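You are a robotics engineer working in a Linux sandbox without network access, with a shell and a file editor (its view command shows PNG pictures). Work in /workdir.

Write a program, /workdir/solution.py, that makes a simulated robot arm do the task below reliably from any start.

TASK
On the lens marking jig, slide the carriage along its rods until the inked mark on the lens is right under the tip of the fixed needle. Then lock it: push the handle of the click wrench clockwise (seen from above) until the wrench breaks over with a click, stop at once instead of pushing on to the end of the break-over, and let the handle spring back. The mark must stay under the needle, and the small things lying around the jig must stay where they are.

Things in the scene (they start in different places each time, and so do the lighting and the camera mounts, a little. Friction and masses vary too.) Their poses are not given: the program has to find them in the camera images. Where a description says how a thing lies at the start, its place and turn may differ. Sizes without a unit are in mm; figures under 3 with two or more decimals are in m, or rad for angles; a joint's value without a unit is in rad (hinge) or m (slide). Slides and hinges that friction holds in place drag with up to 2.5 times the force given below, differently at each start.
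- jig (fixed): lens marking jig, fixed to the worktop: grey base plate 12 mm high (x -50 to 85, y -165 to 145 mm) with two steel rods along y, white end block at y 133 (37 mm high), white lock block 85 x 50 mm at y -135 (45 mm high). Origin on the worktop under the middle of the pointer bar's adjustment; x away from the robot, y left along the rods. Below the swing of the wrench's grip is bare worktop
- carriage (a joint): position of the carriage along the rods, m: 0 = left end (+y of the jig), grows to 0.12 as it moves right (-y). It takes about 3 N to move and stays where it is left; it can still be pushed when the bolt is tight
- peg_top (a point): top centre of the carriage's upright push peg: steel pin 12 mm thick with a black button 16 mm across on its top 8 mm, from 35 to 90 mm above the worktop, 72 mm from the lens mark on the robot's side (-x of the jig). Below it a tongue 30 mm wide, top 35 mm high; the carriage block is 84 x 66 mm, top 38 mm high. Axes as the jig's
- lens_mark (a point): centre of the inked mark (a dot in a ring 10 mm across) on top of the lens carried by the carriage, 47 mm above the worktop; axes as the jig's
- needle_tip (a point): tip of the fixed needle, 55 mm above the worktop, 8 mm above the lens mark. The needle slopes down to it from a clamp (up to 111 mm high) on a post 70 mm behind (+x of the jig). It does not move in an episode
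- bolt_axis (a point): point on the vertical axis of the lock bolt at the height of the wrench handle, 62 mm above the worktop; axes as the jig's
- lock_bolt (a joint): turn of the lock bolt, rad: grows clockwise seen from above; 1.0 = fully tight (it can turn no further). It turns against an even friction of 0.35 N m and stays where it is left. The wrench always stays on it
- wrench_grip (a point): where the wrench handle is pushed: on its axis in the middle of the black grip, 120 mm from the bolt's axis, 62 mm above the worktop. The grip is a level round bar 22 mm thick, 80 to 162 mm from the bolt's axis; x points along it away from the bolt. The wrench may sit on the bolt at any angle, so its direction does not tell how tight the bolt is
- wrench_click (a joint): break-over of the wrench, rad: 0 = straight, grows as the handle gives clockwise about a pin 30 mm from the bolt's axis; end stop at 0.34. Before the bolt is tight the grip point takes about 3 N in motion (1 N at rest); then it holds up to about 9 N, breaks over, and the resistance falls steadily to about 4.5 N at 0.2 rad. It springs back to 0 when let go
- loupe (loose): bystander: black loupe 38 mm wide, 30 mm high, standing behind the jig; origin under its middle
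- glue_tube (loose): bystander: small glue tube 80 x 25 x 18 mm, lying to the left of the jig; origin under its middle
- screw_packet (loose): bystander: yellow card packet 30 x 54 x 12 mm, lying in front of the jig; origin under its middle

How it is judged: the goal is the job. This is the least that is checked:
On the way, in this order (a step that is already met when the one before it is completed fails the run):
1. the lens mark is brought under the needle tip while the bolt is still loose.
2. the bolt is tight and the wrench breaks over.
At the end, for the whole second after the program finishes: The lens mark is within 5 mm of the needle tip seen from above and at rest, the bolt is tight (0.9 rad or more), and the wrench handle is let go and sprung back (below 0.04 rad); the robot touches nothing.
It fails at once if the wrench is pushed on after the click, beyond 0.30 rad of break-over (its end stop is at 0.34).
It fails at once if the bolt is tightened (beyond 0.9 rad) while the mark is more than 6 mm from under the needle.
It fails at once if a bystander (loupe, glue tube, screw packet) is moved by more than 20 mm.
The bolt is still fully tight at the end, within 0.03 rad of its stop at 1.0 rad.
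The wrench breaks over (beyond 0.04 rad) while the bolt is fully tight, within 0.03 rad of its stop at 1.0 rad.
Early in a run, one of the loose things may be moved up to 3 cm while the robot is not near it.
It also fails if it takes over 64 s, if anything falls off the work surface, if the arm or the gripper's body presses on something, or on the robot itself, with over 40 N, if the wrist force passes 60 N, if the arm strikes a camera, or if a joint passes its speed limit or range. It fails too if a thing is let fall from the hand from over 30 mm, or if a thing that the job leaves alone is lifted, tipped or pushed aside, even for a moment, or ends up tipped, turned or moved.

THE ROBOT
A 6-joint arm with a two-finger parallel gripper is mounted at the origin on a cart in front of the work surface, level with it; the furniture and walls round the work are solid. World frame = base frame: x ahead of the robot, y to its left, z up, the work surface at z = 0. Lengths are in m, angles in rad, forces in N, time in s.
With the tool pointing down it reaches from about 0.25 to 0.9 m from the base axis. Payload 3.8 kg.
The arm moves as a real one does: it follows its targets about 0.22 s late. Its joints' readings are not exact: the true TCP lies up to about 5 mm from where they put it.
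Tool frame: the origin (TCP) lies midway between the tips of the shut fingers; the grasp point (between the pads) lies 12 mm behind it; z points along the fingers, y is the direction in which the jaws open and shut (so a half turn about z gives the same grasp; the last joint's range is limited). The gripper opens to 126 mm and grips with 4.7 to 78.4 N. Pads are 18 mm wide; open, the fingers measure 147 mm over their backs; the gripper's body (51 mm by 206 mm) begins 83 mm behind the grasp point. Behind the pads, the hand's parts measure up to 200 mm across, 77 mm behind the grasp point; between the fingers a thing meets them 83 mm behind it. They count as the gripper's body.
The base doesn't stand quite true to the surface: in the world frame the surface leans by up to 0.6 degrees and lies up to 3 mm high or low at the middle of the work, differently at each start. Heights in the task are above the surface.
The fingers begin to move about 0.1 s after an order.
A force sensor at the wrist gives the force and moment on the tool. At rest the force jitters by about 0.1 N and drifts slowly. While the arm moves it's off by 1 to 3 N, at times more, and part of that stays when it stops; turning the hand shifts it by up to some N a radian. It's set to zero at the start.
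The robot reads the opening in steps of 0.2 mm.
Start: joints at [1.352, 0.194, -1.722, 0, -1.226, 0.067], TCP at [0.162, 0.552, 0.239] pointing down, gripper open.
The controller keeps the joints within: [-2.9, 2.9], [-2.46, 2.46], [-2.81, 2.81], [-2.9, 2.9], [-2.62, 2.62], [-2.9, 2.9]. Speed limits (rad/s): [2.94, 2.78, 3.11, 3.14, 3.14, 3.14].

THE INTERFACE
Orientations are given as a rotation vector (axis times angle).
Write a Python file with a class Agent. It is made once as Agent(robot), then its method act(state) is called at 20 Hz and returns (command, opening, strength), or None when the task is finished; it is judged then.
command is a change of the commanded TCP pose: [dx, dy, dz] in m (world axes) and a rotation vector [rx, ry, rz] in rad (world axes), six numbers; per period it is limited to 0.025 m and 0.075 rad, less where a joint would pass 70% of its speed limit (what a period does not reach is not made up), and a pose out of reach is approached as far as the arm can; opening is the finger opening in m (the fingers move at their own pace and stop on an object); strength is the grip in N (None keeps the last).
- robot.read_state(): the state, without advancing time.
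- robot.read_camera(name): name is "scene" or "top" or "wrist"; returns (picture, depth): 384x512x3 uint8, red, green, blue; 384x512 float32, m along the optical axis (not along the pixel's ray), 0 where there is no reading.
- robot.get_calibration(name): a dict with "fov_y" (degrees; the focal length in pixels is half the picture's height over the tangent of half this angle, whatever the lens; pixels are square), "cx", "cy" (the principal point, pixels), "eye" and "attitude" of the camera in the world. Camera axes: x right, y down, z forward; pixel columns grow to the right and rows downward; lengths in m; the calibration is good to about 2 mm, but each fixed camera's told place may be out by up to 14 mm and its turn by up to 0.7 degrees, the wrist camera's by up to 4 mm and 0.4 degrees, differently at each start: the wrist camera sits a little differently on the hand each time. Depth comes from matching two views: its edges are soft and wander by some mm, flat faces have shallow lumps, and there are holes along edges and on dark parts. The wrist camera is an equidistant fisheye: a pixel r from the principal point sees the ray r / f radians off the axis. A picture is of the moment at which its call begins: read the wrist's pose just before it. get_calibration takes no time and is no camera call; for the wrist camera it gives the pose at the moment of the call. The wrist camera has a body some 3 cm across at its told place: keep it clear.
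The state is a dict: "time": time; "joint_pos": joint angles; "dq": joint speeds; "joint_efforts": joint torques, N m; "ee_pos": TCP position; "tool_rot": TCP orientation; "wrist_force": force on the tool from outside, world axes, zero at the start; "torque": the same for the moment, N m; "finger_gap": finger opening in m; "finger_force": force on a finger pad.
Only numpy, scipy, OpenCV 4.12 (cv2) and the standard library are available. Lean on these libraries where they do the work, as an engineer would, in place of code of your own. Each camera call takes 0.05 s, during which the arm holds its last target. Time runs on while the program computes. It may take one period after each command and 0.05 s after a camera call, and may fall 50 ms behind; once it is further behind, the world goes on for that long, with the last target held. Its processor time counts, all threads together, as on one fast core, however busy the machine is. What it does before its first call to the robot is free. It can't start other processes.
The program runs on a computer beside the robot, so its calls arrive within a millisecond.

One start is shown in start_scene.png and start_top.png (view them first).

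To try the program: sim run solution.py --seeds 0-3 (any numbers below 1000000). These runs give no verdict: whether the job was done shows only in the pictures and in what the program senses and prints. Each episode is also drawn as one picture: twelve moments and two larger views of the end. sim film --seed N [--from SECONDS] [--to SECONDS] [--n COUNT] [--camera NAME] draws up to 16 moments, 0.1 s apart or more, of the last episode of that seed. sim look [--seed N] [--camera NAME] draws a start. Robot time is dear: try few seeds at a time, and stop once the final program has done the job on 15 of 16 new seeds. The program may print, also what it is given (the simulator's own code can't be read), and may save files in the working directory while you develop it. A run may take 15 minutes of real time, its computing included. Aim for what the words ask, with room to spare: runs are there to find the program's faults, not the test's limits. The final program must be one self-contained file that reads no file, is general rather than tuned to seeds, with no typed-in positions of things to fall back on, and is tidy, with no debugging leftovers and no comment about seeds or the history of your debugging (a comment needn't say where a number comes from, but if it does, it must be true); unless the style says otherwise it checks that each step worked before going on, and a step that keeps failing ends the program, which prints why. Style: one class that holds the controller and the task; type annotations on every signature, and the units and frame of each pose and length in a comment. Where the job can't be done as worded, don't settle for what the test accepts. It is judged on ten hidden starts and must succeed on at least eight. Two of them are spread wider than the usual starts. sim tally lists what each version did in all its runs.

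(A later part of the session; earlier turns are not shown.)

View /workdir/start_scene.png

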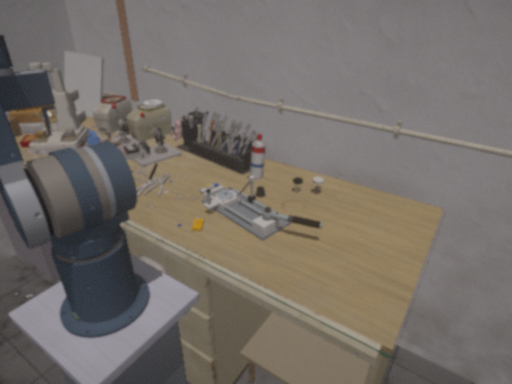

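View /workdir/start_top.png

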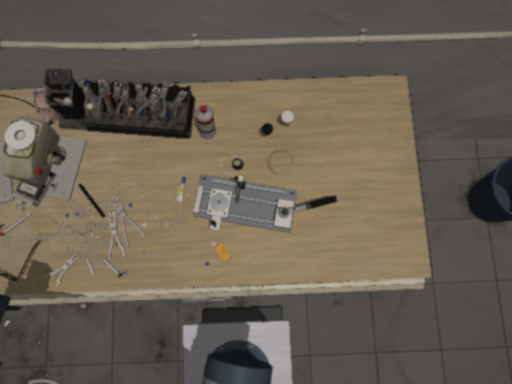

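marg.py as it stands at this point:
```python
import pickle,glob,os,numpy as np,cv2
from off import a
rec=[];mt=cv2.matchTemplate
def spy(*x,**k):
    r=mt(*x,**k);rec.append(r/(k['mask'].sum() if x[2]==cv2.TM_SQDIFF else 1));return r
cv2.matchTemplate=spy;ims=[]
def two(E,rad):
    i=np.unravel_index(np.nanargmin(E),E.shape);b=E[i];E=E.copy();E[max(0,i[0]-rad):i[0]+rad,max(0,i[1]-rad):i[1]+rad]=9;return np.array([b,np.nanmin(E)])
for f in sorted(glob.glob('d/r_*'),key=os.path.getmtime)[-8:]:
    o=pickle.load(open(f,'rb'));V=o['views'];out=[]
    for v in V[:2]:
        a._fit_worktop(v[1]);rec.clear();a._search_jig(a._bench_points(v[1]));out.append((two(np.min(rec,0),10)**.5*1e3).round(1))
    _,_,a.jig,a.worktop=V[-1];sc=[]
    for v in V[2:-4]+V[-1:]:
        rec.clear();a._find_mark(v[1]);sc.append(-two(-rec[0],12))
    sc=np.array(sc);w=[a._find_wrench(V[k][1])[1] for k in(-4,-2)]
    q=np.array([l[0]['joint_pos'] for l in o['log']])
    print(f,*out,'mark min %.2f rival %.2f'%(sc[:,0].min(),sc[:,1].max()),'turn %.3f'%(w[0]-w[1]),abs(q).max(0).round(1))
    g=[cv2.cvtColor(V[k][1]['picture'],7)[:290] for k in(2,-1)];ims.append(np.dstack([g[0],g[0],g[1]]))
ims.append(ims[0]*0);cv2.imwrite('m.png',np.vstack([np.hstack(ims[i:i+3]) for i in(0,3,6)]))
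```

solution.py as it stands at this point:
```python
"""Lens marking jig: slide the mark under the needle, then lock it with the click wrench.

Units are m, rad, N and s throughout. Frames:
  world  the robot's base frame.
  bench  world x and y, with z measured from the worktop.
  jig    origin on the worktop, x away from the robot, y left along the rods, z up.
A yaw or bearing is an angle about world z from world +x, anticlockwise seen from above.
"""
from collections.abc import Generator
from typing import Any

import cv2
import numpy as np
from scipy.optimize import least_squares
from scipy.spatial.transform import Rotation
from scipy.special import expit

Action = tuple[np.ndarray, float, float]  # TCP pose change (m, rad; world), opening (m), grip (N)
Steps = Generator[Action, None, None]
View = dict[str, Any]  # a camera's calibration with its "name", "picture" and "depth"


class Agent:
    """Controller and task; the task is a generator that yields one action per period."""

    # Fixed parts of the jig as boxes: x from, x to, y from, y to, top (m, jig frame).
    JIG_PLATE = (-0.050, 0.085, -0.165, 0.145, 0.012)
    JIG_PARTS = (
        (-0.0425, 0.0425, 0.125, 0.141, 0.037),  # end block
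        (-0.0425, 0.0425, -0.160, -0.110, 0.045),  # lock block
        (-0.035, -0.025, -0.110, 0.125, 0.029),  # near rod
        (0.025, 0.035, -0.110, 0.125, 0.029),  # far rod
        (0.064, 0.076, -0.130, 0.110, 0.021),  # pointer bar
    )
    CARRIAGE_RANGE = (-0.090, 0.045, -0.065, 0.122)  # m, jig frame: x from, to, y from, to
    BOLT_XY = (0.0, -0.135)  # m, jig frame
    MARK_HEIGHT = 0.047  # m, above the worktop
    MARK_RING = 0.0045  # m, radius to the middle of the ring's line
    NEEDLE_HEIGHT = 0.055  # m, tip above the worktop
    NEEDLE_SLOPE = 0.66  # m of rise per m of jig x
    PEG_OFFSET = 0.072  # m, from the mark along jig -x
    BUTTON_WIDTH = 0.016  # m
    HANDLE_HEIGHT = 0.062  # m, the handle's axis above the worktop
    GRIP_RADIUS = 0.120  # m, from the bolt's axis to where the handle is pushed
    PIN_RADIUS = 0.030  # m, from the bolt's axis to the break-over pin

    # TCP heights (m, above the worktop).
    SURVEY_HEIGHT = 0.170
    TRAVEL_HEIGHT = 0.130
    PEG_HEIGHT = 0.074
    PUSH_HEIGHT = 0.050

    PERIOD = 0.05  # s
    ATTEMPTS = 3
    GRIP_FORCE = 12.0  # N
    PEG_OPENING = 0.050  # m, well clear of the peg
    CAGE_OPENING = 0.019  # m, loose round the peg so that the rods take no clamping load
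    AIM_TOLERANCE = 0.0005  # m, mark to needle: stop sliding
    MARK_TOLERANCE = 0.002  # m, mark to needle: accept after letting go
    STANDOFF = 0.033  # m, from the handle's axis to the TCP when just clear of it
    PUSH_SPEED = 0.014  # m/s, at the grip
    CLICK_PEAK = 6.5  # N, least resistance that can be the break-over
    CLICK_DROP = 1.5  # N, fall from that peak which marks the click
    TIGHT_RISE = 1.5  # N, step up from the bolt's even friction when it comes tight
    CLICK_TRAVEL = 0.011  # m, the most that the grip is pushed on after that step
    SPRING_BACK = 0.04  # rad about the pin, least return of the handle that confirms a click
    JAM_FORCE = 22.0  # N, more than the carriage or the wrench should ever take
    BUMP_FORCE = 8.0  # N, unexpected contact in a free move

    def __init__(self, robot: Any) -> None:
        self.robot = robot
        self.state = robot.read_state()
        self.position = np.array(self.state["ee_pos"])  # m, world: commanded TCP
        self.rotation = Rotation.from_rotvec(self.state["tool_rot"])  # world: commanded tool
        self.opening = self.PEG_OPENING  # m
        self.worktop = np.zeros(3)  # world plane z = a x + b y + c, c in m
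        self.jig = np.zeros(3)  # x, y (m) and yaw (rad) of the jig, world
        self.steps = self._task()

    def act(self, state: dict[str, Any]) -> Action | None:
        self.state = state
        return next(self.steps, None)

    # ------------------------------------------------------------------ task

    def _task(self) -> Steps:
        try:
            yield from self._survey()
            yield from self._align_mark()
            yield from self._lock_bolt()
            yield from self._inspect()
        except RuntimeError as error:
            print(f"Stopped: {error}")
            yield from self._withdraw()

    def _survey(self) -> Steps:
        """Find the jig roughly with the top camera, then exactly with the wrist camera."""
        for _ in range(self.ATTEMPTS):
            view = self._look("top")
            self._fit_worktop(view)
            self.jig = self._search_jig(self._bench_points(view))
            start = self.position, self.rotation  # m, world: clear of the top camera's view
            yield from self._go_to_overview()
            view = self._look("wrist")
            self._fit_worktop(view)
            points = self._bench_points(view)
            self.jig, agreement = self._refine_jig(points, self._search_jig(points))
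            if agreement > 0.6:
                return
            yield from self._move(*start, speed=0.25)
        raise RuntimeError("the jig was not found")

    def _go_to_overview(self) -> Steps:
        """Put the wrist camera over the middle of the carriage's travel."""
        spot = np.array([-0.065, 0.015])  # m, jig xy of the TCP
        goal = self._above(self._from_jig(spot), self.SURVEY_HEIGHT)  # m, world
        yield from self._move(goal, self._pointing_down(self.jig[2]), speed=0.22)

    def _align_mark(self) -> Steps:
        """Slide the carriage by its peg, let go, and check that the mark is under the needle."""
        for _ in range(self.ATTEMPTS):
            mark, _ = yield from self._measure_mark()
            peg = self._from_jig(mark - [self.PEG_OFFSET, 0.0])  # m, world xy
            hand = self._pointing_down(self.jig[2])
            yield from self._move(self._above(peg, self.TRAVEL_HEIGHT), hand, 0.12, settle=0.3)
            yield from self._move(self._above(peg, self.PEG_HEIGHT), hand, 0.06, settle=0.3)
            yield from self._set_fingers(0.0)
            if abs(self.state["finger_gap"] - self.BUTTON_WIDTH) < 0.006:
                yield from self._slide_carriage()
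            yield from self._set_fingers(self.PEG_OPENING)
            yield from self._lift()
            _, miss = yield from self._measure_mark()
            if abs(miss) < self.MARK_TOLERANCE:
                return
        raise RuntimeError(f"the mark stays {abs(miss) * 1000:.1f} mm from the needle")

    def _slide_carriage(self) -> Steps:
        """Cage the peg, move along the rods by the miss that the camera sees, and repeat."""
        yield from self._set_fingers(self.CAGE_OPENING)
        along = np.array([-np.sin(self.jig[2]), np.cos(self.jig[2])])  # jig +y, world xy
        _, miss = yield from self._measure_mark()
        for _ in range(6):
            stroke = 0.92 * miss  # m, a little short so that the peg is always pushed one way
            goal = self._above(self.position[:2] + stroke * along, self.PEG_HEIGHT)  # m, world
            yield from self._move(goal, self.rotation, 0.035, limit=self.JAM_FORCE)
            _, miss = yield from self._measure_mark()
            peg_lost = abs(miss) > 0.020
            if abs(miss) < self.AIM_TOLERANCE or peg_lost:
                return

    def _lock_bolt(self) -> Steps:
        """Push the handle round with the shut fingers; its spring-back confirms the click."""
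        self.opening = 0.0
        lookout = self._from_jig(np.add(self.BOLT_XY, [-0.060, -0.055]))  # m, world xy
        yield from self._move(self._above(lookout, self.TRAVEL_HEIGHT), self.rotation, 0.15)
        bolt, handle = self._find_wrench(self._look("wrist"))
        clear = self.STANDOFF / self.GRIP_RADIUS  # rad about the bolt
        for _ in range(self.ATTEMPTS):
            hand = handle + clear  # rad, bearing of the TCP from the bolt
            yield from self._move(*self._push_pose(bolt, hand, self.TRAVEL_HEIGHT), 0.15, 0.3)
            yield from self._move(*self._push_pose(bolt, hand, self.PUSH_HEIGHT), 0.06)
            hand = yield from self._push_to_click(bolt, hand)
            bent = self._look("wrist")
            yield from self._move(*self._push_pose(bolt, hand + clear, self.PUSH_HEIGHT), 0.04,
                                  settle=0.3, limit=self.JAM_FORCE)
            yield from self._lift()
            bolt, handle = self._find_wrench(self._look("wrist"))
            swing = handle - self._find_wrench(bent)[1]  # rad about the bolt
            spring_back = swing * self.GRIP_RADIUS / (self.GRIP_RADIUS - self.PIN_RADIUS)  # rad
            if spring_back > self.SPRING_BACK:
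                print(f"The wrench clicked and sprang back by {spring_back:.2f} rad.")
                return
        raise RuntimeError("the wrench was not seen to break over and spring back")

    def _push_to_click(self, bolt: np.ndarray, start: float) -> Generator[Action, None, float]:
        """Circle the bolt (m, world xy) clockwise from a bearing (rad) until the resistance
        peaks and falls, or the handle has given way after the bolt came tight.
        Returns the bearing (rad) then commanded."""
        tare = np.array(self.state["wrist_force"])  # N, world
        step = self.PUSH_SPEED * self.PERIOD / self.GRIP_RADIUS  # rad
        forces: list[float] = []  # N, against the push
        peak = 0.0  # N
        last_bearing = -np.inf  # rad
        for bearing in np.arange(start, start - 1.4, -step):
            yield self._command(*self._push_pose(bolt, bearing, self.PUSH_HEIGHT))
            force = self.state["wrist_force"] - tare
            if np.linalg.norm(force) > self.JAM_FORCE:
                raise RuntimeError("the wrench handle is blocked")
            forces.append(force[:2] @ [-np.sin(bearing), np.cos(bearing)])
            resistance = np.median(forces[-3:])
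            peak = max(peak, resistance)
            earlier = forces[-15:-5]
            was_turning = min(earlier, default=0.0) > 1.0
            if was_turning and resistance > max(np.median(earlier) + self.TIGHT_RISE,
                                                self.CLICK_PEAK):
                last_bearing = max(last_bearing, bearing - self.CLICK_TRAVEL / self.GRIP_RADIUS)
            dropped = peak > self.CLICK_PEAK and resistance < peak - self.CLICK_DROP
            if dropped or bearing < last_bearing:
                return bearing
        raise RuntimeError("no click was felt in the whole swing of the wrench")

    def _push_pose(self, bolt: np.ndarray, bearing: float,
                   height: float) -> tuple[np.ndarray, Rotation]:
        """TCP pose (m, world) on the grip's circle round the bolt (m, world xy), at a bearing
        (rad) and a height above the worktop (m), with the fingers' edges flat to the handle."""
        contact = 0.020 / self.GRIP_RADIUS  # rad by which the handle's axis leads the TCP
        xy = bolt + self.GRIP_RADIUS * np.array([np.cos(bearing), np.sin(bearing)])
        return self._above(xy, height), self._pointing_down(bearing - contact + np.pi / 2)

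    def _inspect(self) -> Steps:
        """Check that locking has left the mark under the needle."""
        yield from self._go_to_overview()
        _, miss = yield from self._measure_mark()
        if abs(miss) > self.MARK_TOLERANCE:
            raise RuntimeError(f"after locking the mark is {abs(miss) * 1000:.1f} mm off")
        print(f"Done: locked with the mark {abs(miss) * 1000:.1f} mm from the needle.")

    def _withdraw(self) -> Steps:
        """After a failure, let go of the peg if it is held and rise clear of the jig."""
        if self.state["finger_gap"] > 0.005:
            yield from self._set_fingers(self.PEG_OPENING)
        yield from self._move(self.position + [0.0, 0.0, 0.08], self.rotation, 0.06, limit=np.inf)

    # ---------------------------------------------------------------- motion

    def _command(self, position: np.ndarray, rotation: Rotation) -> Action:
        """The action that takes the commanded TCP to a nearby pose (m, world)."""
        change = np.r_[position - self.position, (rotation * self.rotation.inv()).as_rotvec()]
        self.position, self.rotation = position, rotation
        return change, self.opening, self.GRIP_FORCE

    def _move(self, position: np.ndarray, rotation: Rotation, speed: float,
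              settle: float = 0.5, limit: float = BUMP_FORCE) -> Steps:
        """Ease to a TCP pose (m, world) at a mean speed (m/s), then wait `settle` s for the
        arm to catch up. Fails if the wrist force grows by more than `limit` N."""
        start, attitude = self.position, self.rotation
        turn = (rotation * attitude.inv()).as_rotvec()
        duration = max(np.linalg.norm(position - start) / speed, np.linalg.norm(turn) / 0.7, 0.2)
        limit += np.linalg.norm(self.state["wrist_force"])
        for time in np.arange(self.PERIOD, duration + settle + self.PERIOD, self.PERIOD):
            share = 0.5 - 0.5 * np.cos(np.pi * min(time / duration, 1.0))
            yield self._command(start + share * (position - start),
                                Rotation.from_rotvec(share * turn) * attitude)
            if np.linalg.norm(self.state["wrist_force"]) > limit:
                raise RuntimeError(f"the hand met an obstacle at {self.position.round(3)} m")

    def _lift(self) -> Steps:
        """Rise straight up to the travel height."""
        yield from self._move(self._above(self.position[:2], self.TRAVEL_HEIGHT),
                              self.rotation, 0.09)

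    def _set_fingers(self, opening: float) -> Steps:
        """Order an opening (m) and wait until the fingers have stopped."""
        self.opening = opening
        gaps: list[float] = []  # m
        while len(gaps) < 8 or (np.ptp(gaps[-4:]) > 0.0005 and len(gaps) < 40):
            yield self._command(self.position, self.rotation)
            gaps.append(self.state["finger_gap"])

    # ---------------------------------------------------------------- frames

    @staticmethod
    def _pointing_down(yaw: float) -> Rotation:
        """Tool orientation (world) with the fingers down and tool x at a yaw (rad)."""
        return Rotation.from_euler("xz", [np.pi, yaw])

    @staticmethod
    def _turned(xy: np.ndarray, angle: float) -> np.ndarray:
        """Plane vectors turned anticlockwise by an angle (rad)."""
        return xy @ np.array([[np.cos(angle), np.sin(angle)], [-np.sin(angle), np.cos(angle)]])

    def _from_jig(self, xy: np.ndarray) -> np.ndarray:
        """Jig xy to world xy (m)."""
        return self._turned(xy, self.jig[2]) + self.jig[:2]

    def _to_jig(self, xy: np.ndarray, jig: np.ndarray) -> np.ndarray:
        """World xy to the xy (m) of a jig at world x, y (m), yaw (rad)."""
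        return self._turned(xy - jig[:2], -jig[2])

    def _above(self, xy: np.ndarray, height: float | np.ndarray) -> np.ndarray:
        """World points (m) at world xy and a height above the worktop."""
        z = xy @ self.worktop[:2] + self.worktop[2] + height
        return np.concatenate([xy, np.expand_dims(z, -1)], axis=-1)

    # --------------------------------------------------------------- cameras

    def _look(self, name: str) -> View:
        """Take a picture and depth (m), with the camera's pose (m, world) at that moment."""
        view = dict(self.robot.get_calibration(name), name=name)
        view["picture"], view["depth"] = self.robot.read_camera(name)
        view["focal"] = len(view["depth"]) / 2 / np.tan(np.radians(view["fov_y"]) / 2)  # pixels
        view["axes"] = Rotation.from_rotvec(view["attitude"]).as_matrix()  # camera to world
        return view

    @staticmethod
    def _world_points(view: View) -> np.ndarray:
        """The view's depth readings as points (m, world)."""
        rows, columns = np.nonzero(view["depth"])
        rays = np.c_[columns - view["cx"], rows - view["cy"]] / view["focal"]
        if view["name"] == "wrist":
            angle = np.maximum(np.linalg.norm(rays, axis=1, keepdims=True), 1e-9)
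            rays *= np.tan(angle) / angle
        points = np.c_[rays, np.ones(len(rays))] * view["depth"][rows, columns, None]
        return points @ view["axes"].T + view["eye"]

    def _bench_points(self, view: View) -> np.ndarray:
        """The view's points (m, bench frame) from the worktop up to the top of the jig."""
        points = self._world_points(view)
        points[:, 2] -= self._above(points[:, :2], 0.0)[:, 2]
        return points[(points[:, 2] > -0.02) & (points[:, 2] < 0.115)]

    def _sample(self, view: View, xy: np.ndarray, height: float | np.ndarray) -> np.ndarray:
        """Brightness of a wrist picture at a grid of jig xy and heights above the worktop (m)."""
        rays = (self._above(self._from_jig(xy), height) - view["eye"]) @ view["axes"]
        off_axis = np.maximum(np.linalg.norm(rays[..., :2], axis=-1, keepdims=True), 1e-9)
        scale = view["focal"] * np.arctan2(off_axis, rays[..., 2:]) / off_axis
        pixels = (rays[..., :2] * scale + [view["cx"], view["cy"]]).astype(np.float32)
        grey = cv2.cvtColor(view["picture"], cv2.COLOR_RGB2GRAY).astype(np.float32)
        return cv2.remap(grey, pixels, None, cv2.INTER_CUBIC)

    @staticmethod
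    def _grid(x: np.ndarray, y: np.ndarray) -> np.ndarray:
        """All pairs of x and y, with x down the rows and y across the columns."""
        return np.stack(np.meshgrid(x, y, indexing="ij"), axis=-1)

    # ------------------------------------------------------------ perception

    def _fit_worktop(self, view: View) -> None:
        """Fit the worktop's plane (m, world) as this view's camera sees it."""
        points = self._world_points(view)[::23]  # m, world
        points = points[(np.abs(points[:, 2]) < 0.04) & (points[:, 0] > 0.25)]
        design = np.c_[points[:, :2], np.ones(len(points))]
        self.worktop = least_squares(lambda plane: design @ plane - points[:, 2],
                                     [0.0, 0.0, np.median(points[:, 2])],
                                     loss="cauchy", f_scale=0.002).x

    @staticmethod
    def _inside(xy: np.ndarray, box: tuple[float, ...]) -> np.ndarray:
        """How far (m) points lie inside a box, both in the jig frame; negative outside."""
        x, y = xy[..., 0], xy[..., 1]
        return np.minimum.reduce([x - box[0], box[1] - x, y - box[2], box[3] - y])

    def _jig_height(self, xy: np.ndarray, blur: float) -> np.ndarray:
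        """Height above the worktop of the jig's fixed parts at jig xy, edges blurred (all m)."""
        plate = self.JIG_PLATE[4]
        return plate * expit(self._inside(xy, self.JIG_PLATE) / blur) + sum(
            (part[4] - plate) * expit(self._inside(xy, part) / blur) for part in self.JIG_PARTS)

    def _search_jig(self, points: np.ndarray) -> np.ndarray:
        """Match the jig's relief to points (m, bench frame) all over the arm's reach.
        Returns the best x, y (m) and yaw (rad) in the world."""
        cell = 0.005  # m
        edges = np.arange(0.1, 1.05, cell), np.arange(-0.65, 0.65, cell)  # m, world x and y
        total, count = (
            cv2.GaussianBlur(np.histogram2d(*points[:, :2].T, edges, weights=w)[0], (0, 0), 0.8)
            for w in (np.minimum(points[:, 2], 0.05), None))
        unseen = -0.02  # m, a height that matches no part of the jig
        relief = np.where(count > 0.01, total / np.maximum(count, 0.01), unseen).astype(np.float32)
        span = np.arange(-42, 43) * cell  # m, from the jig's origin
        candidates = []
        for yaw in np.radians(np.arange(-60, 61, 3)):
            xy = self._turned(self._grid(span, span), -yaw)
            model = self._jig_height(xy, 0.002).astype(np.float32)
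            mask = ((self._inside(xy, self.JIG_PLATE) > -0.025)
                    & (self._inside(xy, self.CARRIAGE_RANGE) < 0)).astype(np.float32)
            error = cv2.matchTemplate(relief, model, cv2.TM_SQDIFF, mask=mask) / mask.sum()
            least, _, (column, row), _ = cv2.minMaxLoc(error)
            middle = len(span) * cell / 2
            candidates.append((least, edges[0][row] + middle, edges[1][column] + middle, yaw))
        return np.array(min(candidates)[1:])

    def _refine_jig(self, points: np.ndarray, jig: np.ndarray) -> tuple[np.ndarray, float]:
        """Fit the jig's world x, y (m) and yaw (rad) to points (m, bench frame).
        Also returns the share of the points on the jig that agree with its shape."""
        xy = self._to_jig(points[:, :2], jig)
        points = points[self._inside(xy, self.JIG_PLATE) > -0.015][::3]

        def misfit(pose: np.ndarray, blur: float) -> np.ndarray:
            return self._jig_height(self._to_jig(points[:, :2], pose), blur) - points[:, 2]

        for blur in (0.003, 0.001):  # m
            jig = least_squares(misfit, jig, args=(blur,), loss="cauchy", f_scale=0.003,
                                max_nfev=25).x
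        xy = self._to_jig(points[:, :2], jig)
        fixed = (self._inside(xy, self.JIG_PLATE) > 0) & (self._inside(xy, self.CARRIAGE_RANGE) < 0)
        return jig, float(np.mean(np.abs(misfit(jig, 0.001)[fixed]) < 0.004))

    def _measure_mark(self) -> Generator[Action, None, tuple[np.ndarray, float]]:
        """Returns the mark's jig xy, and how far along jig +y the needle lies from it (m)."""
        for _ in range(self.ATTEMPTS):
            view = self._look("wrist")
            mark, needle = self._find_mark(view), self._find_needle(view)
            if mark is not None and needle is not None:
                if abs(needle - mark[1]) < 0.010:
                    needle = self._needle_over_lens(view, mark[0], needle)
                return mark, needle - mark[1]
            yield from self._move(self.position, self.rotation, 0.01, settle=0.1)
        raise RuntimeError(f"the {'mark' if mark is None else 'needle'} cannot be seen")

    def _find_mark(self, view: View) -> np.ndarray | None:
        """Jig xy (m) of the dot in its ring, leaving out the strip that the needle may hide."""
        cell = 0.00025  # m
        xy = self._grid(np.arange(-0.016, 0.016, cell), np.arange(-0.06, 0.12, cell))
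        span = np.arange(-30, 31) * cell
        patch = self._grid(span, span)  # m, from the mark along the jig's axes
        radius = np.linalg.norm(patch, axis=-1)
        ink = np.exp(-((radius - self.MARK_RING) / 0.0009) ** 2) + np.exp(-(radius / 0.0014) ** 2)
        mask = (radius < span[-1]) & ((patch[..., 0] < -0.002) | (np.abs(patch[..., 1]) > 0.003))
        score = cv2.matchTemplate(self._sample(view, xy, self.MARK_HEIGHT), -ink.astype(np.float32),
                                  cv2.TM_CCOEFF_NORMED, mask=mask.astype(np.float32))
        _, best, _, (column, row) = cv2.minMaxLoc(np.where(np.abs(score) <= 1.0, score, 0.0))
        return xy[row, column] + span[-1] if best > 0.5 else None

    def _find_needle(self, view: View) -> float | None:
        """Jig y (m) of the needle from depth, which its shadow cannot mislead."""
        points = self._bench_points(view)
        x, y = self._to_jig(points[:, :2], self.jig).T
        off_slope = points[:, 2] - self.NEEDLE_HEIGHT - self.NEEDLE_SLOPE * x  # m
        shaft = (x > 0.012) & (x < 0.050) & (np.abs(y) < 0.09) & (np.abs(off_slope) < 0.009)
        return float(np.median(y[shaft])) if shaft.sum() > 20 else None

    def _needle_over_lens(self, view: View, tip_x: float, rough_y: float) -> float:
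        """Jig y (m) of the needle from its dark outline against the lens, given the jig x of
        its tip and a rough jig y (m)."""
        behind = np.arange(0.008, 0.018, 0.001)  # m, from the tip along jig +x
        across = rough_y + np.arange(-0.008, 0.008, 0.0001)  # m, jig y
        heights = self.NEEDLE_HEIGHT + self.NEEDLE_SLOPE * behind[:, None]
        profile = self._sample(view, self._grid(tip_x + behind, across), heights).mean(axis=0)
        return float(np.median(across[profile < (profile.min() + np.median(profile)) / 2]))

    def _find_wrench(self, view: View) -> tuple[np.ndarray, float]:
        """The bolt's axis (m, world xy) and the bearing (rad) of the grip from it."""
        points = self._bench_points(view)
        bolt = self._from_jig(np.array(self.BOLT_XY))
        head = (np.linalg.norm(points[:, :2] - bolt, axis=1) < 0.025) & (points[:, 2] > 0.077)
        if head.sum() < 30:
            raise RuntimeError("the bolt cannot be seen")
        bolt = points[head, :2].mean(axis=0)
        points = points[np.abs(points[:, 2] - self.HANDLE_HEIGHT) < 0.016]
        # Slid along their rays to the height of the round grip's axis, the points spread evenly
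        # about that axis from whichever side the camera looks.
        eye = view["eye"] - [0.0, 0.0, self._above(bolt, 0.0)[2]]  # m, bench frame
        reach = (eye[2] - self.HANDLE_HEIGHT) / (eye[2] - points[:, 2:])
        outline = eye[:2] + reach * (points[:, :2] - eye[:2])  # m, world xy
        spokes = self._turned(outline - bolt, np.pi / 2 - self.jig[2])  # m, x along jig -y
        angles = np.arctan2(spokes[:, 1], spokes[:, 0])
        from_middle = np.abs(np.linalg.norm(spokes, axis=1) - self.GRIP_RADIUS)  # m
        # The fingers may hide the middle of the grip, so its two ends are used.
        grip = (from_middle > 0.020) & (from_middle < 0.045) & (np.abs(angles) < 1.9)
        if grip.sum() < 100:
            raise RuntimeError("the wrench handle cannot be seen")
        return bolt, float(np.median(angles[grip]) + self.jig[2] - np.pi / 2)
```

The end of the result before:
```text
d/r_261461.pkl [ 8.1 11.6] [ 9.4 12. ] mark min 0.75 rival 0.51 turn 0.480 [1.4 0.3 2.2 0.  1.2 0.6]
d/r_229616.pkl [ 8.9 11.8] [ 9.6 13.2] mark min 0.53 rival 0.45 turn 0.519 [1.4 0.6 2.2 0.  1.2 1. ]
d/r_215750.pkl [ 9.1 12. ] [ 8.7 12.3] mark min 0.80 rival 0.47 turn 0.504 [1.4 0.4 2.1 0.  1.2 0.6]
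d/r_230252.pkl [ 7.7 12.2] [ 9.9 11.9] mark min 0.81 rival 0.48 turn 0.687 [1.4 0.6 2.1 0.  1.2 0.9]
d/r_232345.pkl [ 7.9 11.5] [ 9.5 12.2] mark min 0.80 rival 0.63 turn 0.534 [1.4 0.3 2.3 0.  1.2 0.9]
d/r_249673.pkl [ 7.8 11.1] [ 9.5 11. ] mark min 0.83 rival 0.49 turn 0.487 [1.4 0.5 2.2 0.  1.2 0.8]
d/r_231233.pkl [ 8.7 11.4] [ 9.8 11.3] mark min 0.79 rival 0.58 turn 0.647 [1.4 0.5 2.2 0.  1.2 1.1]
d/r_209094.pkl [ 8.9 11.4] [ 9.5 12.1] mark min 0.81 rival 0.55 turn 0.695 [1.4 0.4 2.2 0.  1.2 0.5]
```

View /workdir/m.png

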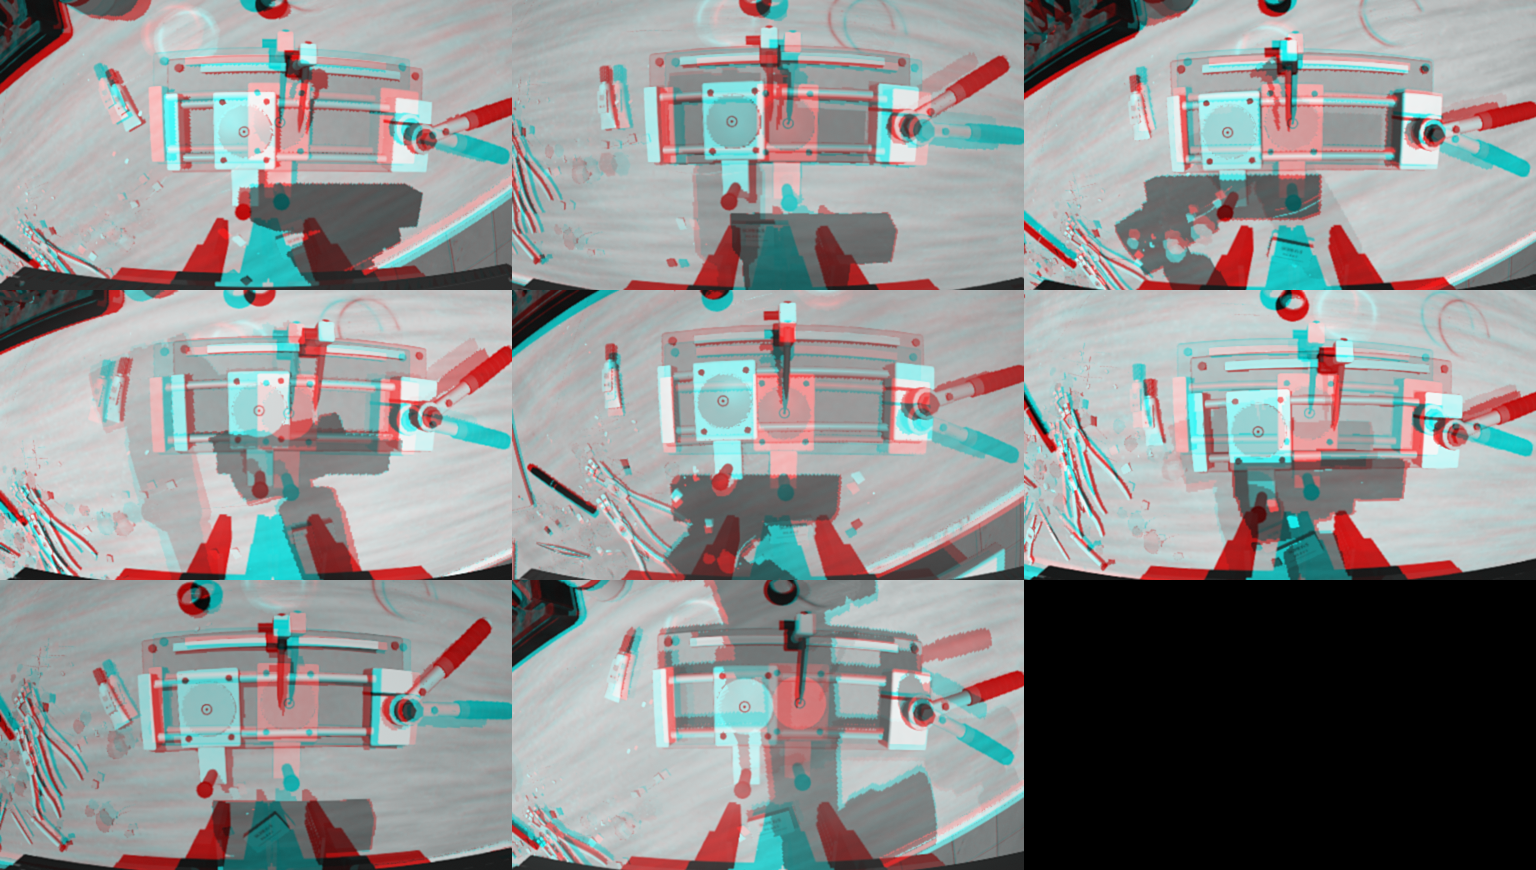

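```bash
cd /workdir; cp solution.py d/prev.py; python3 - <<'E'
s=open('solution.py').read()
def rep(a,b):
    global s
    assert s.count(a)==1,a
    s=s.replace(a,b)
def between(a,b,new):
    global s
    i=s.index(a);j=s.index(b,i);s=s[:i]+new+s[j:]
between("    def _find_mark","    def _find_needle",'''    def _find_mark(self, view: View) -> np.ndarray | None:
        """Jig xy (m) of the mark: the lens is found by its height, and the mark on it by the
        near half of its ring, which the needle never hides."""
        points = self._bench_points(view)
        x, y = self._to_jig(points[:, :2], self.jig).T
        lens = ((np.abs(x) < 0.020) & (y > -0.090) & (y < 0.120)
                & (np.abs(points[:, 2] - self.MARK_HEIGHT) < 0.006))
        if lens.sum() < 200:
            return None
        cell = 0.00025  # m
        window = np.arange(-0.022, 0.022, cell)  # m, from the middle of the lens
        xy = self._grid(window, window + np.median(y[lens]))  # m, jig frame
        span = np.arange(-30, 31) * cell
        patch = self._grid(span, span)  # m, from the mark along the jig's axes
        radius = np.linalg.norm(patch, axis=-1)
        ink = np.exp(-((radius - self.MARK_RING) / 0.0009) ** 2) + np.exp(-(radius / 0.0014) ** 2)
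        mask = (radius < span[-1]) & (patch[..., 0] <= 0.0)
        score = cv2.matchTemplate(self._sample(view, xy, self.MARK_HEIGHT), -ink.astype(np.float32),
                                  cv2.TM_CCOEFF_NORMED, mask=mask.astype(np.float32))
        _, best, _, (column, row) = cv2.minMaxLoc(np.where(np.abs(score) <= 1.0, score, 0.0))
        return xy[row, column] + span[-1] if best > 0.55 else None

''')
between("        total, count = (","    def _refine_jig",'''        ceiling = 0.035  # m, keeps the tall moving parts from outweighing the fixed ones
        total, count = (
            cv2.GaussianBlur(np.histogram2d(*points[:, :2].T, edges, weights=w)[0], (0, 0), 1.0)
            for w in (np.minimum(points[:, 2], ceiling), None))
        unseen = -0.02  # m, a height that matches no part of the jig
        relief = np.where(count > 1e-4, total / np.maximum(count, 1e-4), unseen).astype(np.float32)
        span = np.arange(-42, 43) * cell  # m, from the jig's origin
        middle = len(span) * cell / 2
        candidates = []
        for yaw in np.radians(np.arange(-60, 61, 3)):
            xy = self._turned(self._grid(span, span), -yaw)  # m, jig frame
            model = np.minimum(self._jig_height(xy, 0.003), ceiling).astype(np.float32)
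            model[self._inside(xy, self.CARRIAGE_RANGE) > 0] = 0.026  # m, between plate and ceiling
            mask = (self._inside(xy, self.JIG_PLATE) > -0.025).astype(np.float32)
            error = cv2.matchTemplate(relief, model, cv2.TM_SQDIFF, mask=mask) / mask.sum()
            least, _, (column, row), _ = cv2.minMaxLoc(error)
            candidates.append((least, edges[0][row] + middle, edges[1][column] + middle, yaw))
        return np.array(min(candidates)[1:])

''')
rep("(-0.090, 0.045, -0.065, 0.122)","(-0.043, 0.043, -0.065, 0.122)")
open('solution.py','w').write(s)
m=open('marg.py').read().replace('[-8:]','[-12:]').replace("a._search_jig(a._bench_points(v[1]));","j=a._search_jig(a._bench_points(v[1]));").replace("    _,_,a.jig,","    r=a._refine_jig(a._bench_points(v[1]),j);out+=[(r[0]-V[-1][2]).round(4),round(r[1],2)]\n    _,_,a.jig,").replace("rec.clear();a._find_mark(v[1]);","rec.clear();mk=a._find_mark(v[1]);").replace("abs(q).max(0).round(1)","(mk*1e3).round(1)")
open('marg.py','w').write(m)
E
python3 marg.py
```

```text
d/r_259853.pkl [ 8. 12.] [ 8.4 11.7] [0. 0. 0.] 0.77 mark min 0.93 rival 0.36 turn 0.523 [-0.5 -2.4]
d/r_239429.pkl [ 8.1 12. ] [ 7.9 11.1] [0. 0. 0.] 0.79 mark min 0.92 rival 0.47 turn 0.738 [-0.7  5.5]
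d/r_242437.pkl [ 8.3 12.5] [ 8.  11.9] [-0.     -0.0001  0.0002] 0.78 mark min 0.90 rival 0.41 turn 0.637 [-0.7 -1.2]
d/r_260377.pkl [ 8.2 12.8] [ 8.1 11.6] [0. 0. 0.] 0.78 mark min 0.91 rival 0.45 turn 0.526 [-0.5 -2.4]
d/r_261461.pkl [ 7.6 12. ] [ 8.1 11.2] [ 0. -0. -0.] 0.78 mark min 0.92 rival 0.43 turn 0.480 [-0.5 -0.4]
d/r_229616.pkl [ 7.5 12. ] [ 8.2 11.1] [-0.     -0.      0.0001] 0.77 mark min 0.92 rival 0.38 turn 0.519 [-0.5  2.7]
d/r_215750.pkl [ 8.5 12.5] [ 7.9 11.8] [-0.0001 -0.0002 -0.0006] 0.78 mark min 0.93 rival 0.40 turn 0.504 [-0.7 10.4]
d/r_230252.pkl [ 7.4 12.2] [ 8.3 10.8] [-0.     -0.     -0.0001] 0.77 mark min 0.93 rival inf turn 0.687 [-0.5 -9.7]
d/r_232345.pkl [ 7.6 12.2] [ 8.2 12.1] [0. 0. 0.] 0.78 mark min 0.92 rival 0.44 turn 0.534 [-0.5  5.9]
d/r_249673.pkl [ 7.6 11.8] [ 8.2 11.5] [0. 0. 0.] 0.78 mark min 0.93 rival 0.38 turn 0.487 [-0.5 -6.6]
d/r_231233.pkl [ 8.3 12.3] [ 8.3 11.7] [ 0.     -0.0001 -0.0002] 0.77 mark min 0.93 rival 0.40 turn 0.647 [-0.7 -9.9]
d/r_209094.pkl [ 8.3 12.7] [ 8.1 11.2] [0. 0. 0.] 0.78 mark min 0.92 rival 0.56 turn 0.695 [-0.5 -9.3]
```

```bash
cd /workdir; python3 - <<'E'
s=open('solution.py').read()
i=s.index("        score = cv2.matchTemplate(self._sample");j=s.index("        return xy[row, column]")
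s=s[:i]+'''        weights = (mask / mask.sum()).astype(np.float32)
        pattern = (weights * (ink[mask].mean() - ink) / ink[mask].std()).astype(np.float32)
        grey = self._sample(view, xy, self.MARK_HEIGHT)
        variance = (cv2.matchTemplate(grey ** 2, weights, cv2.TM_CCORR)
                    - cv2.matchTemplate(grey, weights, cv2.TM_CCORR) ** 2)
        noise = 4.0  # grey levels squared, keeps blank glare from scoring as a match
        score = cv2.matchTemplate(grey, pattern, cv2.TM_CCORR) / np.sqrt(variance + noise)
        _, best, _, (column, row) = cv2.minMaxLoc(score)
'''+s[j:]
open('solution.py','w').write(s)
E
python3 marg.py | grep -o 'mark min.*'; cat solution.py dbg_tail.py > dbg.py; sim run dbg.py --seeds 200-207 | grep -v -e ' wrench (' -e drawn -e ' mark \['; python3 marg.py | tail -8; python3 plot.py 8
```

View /workdir/m.png

```text
mark min 45760.86 rival 51308.95 turn 0.523 [-0.5 -2.4]
mark min 44387.62 rival 47192.34 turn 0.738 [-0.7  5.5]
mark min 52372.62 rival 55509.19 turn 0.637 [-0.7 -1.2]
mark min 42415.17 rival 47684.55 turn 0.526 [-0.5 -2.4]
mark min 56941.60 rival 57455.46 turn 0.480 [-0.5 -0.4]
mark min 35272.04 rival 39620.81 turn 0.519 [-0.5  2.7]
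mark min 44934.36 rival 49852.50 turn 0.504 [-0.7 10.4]
mark min 45252.89 rival 53357.30 turn 0.687 [-0.5 -9.7]
mark min 43926.29 rival 49235.68 turn 0.534 [-0.5  5.9]
mark min 44385.65 rival 45898.35 turn 0.487 [-0.5 -6.6]
mark min 34370.40 rival 36327.95 turn 0.647 [-0.7 -9.9]
mark min 45532.80 rival 49328.91 turn 0.695 [-0.5 -9.3]
seed 200: ran (30.6 s, 0.4 s of it while the program computed)
  peaks (forces smoothed over 0.04 s; joint_speed as a share of its limit): {'wrist_N': 10.82, 'joint_speed': 0.27}
  printed:
    id 231711 top [ 0.548 -0.012 -0.052] jig [ 0.5555 -0.0026 -0.0432] 0.79
    The wrench clicked and sprang back by 0.12 rad.
    Done: locked with the mark 0.0 mm from the needle.
seed 201: ran (30.92 s, 0.37 s of it while the program computed)
  peaks (forces smoothed over 0.04 s; joint_speed as a share of its limit): {'wrist_N': 12.02, 'joint_speed': 0.28}
  printed:
    id 213228 top [0.503 0.063 0.367] jig [0.5033 0.049  0.3612] 0.77
    The wrench clicked and sprang back by 0.10 rad.
    Done: locked with the mark 0.0 mm from the needle.
seed 202: ran (30.38 s, 0.38 s of it while the program computed)
  peaks (forces smoothed over 0.04 s; joint_speed as a share of its limit): {'wrist_N': 12.33, 'joint_speed': 0.32}
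  printed:
    id 255612 top [ 0.553 -0.012 -0.105] jig [ 0.5386 -0.0108 -0.1099] 0.77
    The wrench clicked and sprang back by 0.07 rad.
    Done: locked with the mark 0.1 mm from the needle.
seed 203: ran (30.06 s, 0.41 s of it while the program computed)
  peaks (forces smoothed over 0.04 s; joint_speed as a share of its limit): {'wrist_N': 10.96, 'joint_speed': 0.29}
  printed:
    id 218094 top [ 0.503  0.008 -0.367] jig [ 0.5037 -0.0174 -0.3755] 0.77
    The wrench clicked and sprang back by 0.11 rad.
    Done: locked with the mark 0.0 mm from the needle.
seed 204: ran (32.52 s, 0.38 s of it while the program computed)
  peaks (forces smoothed over 0.04 s; joint_speed as a share of its limit): {'wrist_N': 20.93, 'joint_speed': 0.34}
  printed:
    id 225258 top [ 0.543  0.088 -0.262] jig [ 0.5276  0.0945 -0.2695] 0.78
    The wrench clicked and sprang back by 0.12 rad.
    Done: locked with the mark 0.0 mm from the needle.
seed 205: ran (30.66 s, 0.36 s of it while the program computed)
  peaks (forces smoothed over 0.04 s; joint_speed as a share of its limit): {'wrist_N': 10.38, 'joint_speed': 0.27}
  printed:
    id 221906 top [ 0.538 -0.012 -0.314] jig [ 0.5367 -0.0165 -0.3054] 0.78
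    The wrench clicked and sprang back by 0.06 rad.
    Done: locked with the mark 0.0 mm from the needle.
seed 206: ran (28.88 s, 0.38 s of it while the program computed)
  peaks (forces smoothed over 0.04 s; joint_speed as a share of its limit): {'wrist_N': 10.93, 'joint_speed': 0.3}
  printed:
    id 232189 top [0.533 0.058 0.   ] jig [ 0.5376  0.0565 -0.0034] 0.76
    The wrench clicked and sprang back by 0.12 rad.
    Done: locked with the mark 0.4 mm from the needle.
seed 207: ran (28.93 s, 0.38 s of it while the program computed)
  peaks (forces smoothed over 0.04 s; joint_speed as a share of its limit): {'wrist_N': 11.61, 'joint_speed': 0.28}
  printed:
    id 225085 top [0.508 0.018 0.367] jig [0.5224 0.0219 0.3189] 0.78
    The wrench clicked and sprang back by 0.07 rad.
    Done: locked with the mark 0.1 mm from the needle.
8 run
d/r_255612.pkl [ 7.6 12.6] [ 8.1 11.8] [0. 0. 0.] 0.77 mark min 51613.92 rival 52973.80 turn 0.598 [-0.2 -1.1]
d/r_218094.pkl [ 8.2 12.9] [ 8.2 12.1] [0. 0. 0.] 0.77 mark min 59849.41 rival 62388.91 turn 0.590 [-0.5  9.2]
d/r_213228.pkl [ 7.9 12.1] [ 8.2 11.3] [0. 0. 0.] 0.77 mark min 50216.59 rival 54444.88 turn 0.744 [-0.5  0.1]
d/r_231711.pkl [ 8.  12.5] [ 8.1 11.3] [0. 0. 0.] 0.79 mark min 53997.89 rival 57578.13 turn 0.621 [-0.7  1.1]
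d/r_232189.pkl [ 8.7 11.7] [ 8.1 10.7] [0. 0. 0.] 0.76 mark min 42936.02 rival 48363.18 turn 0.498 [-0.7 -8.5]
d/r_225258.pkl [ 8.7 12.9] [ 8.1 11.9] [0. 0. 0.] 0.78 mark min 55949.68 rival 59977.29 turn 0.792 [-0.2 -6.7]
d/r_221906.pkl [ 8.  12.1] [ 8.  11.9] [0. 0. 0.] 0.78 mark min 55917.52 rival 58028.06 turn 0.641 [-0.5 -8.7]
d/r_225085.pkl [ 8.3 12.8] [ 8.  11.4] [0. 0. 0.] 0.78 mark min 49682.19 rival 52453.50 turn 0.486 [-0.5 -0.2]
d/r_255612.pkl clear 10.5 mm plateau 4.6 peak 11.1 turn 0.59 breakover(kin) 0.107
d/r_218094.pkl clear 12.2 mm plateau 5.3 peak 9.4 turn 0.58 breakover(kin) 0.153
d/r_213228.pkl clear 11.5 mm plateau 6.6 peak 10.3 turn 0.75 breakover(kin) 0.144
d/r_231711.pkl clear 14.7 mm plateau 7.2 peak 9.4 turn 0.61 breakover(kin) 0.165
d/r_232189.pkl clear 14.5 mm plateau 6.1 peak 9.7 turn 0.50 breakover(kin) 0.153
d/r_225258.pkl clear 13.5 mm plateau 5.7 peak 9.6 turn 0.77 breakover(kin) 0.155
d/r_221906.pkl clear 15.0 mm plateau 6.0 peak 9.4 turn 0.63 breakover(kin) 0.094
d/r_225085.pkl clear 15.7 mm plateau 6.2 peak 8.9 turn 0.50 breakover(kin) 0.097
```

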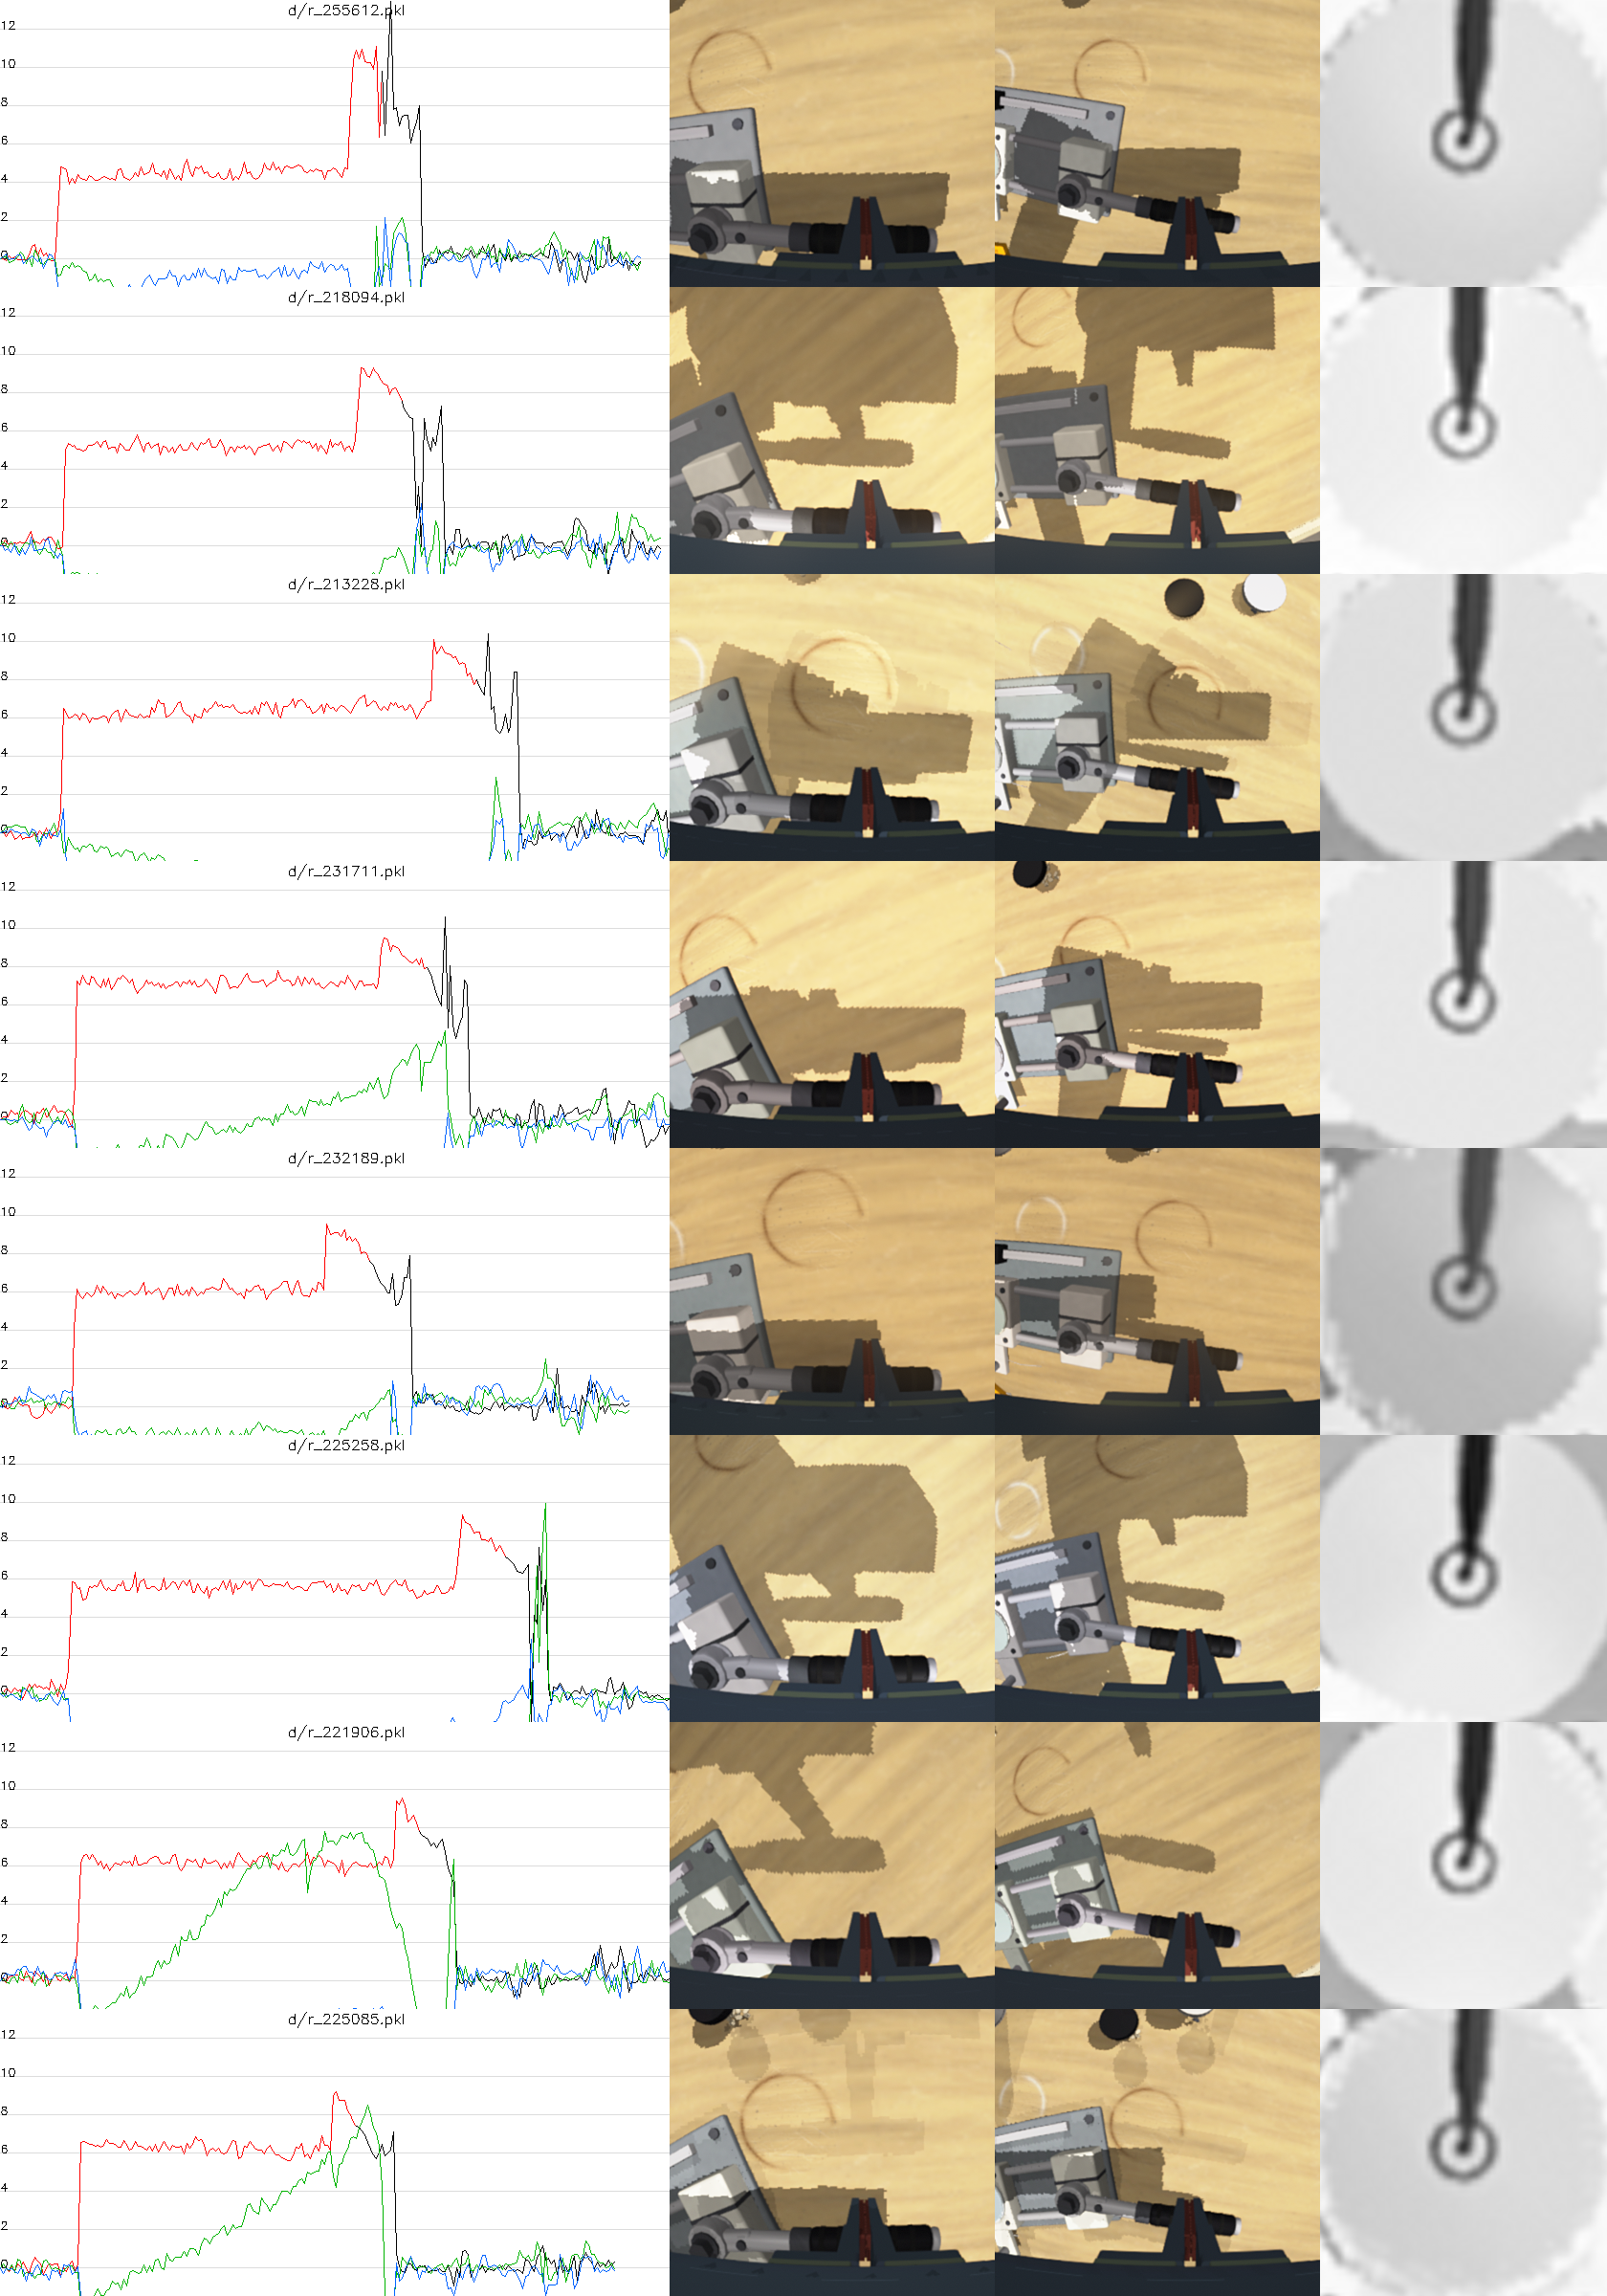

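```bash
cd /workdir; python3 -c "
import pickle,numpy as np
np.set_printoptions(suppress=True,precision=1)
o=pickle.load(open('d/r_225258.pkl','rb'));L=o['log'];F=np.array([np.linalg.norm(l[0]['wrist_force']) for l in L]);k=F.argmax()
for st,p,ph in L[k-14:k+14]:print('%.2f'%st['time'],ph,p*1e3,(st['ee_pos']-p)*1e3,st['wrist_force'],round(st['finger_gap']*1e3,1),round(st['finger_force'],1))
"
```

```text
5.38  [480.4 194.9  79.1] [ 0.2  0.6 13.9] [-0.2  0.1  0.1] 50.0 0.0
5.42  [480.4 194.9  78.9] [ 0.1  0.6 10.6] [-0.4 -0.3 -0.4] 50.0 0.0
5.47  [480.4 194.9  78.9] [-0.   0.6  7.6] [-0.2  0.3 -0.4] 50.0 0.0
5.53  [480.4 194.9  78.9] [-0.   0.5  5.3] [-0.3 -0.1 -0.6] 50.0 0.0
5.58  [480.4 194.9  78.9] [-0.1  0.5  3.5] [-0.1  0.3 -0.7] 50.0 0.0
5.62  [480.4 194.9  78.9] [-0.   0.6  2.5] [-0.1  0.1  0.1] 50.0 0.0
5.67  [480.4 194.9  78.9] [-0.   0.6  1.9] [ 0.1 -0.2 -0. ] 50.0 0.0
5.72  [480.4 194.9  78.9] [0.2 0.7 1.6] [-0.3 -0.3  0.1] 50.0 0.0
5.78  [480.4 194.9  78.9] [0.3 0.7 1.6] [-0.1 -0.4  0.2] 50.0 0.0
5.83  [480.4 194.9  78.9] [0.4 0.8 1.5] [ 0.1 -0.1  0.1] 50.0 0.0
5.88  [480.4 194.9  78.9] [0.4 0.8 1.5] [ 0.1 -0.2  0. ] 50.0 0.0
5.92  [480.4 194.9  78.9] [0.4 0.8 1.4] [ 0.1  0.1 -0.1] 45.1 0.0
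5.97  [480.4 194.9  78.9] [0.4 0.8 1.3] [ 0.1 -0.2 -0.2] 36.0 0.0
6.03  [480.4 194.9  78.9] [0.3 0.7 1.2] [-0.2 -0.   0.1] 25.7 0.0
6.08  [480.4 194.9  78.9] [-0.1  0.   1. ] [ -6.5 -27.8   7.7] 15.7 12.6
6.12  [480.4 194.9  78.9] [-0.1 -0.2  0.9] [ -4.8 -13.5  16. ] 15.7 12.0
6.17  [480.4 194.9  78.9] [-0.1 -0.2  0.9] [ -4.2 -12.8  16.2] 15.7 12.0
6.22  [480.4 194.9  78.9] [-0.1 -0.2  0.9] [ -4.1 -13.1  15.9] 15.7 12.0
6.28  [480.4 194.9  78.9] [-0.1 -0.2  0.9] [ -3.9 -12.9  16. ] 15.7 12.0
6.33  [480.4 194.9  78.9] [-0.1 -0.2  0.9] [ -4.  -13.   16.1] 15.7 12.0
6.38  [480.4 194.9  78.9] [-0.1 -0.1  0.8] [-0.4 -0.7  0.1] 17.6 0.0
6.42  [480.4 194.9  78.9] [-0.  -0.1  0.8] [-0.5  0.1  0.1] 18.6 0.0
6.47  [480.4 194.9  78.9] [-0.  -0.   0.8] [-0.1  0.1 -0.1] 18.9 0.0
6.53  [480.4 194.9  78.9] [-0.  -0.   0.8] [-0.1 -0.1 -0.2] 18.9 0.0
6.58  [480.4 194.9  78.9] [-0.1 -0.   0.8] [-0.   0.  -0.1] 18.9 0.0
6.62  [480.4 194.8  78.9] [-0.   0.   0.8] [-0.1 -0.   0.1] 19.1 0.0
6.72  [480.3 194.5  78.9] [0.  0.3 0.8] [-0. -0. -0.] 19.1 0.0
6.78  [480.2 194.1  78.9] [0.2 0.7 0.8] [-0.1  0.2 -0.2] 19.1 0.0
```

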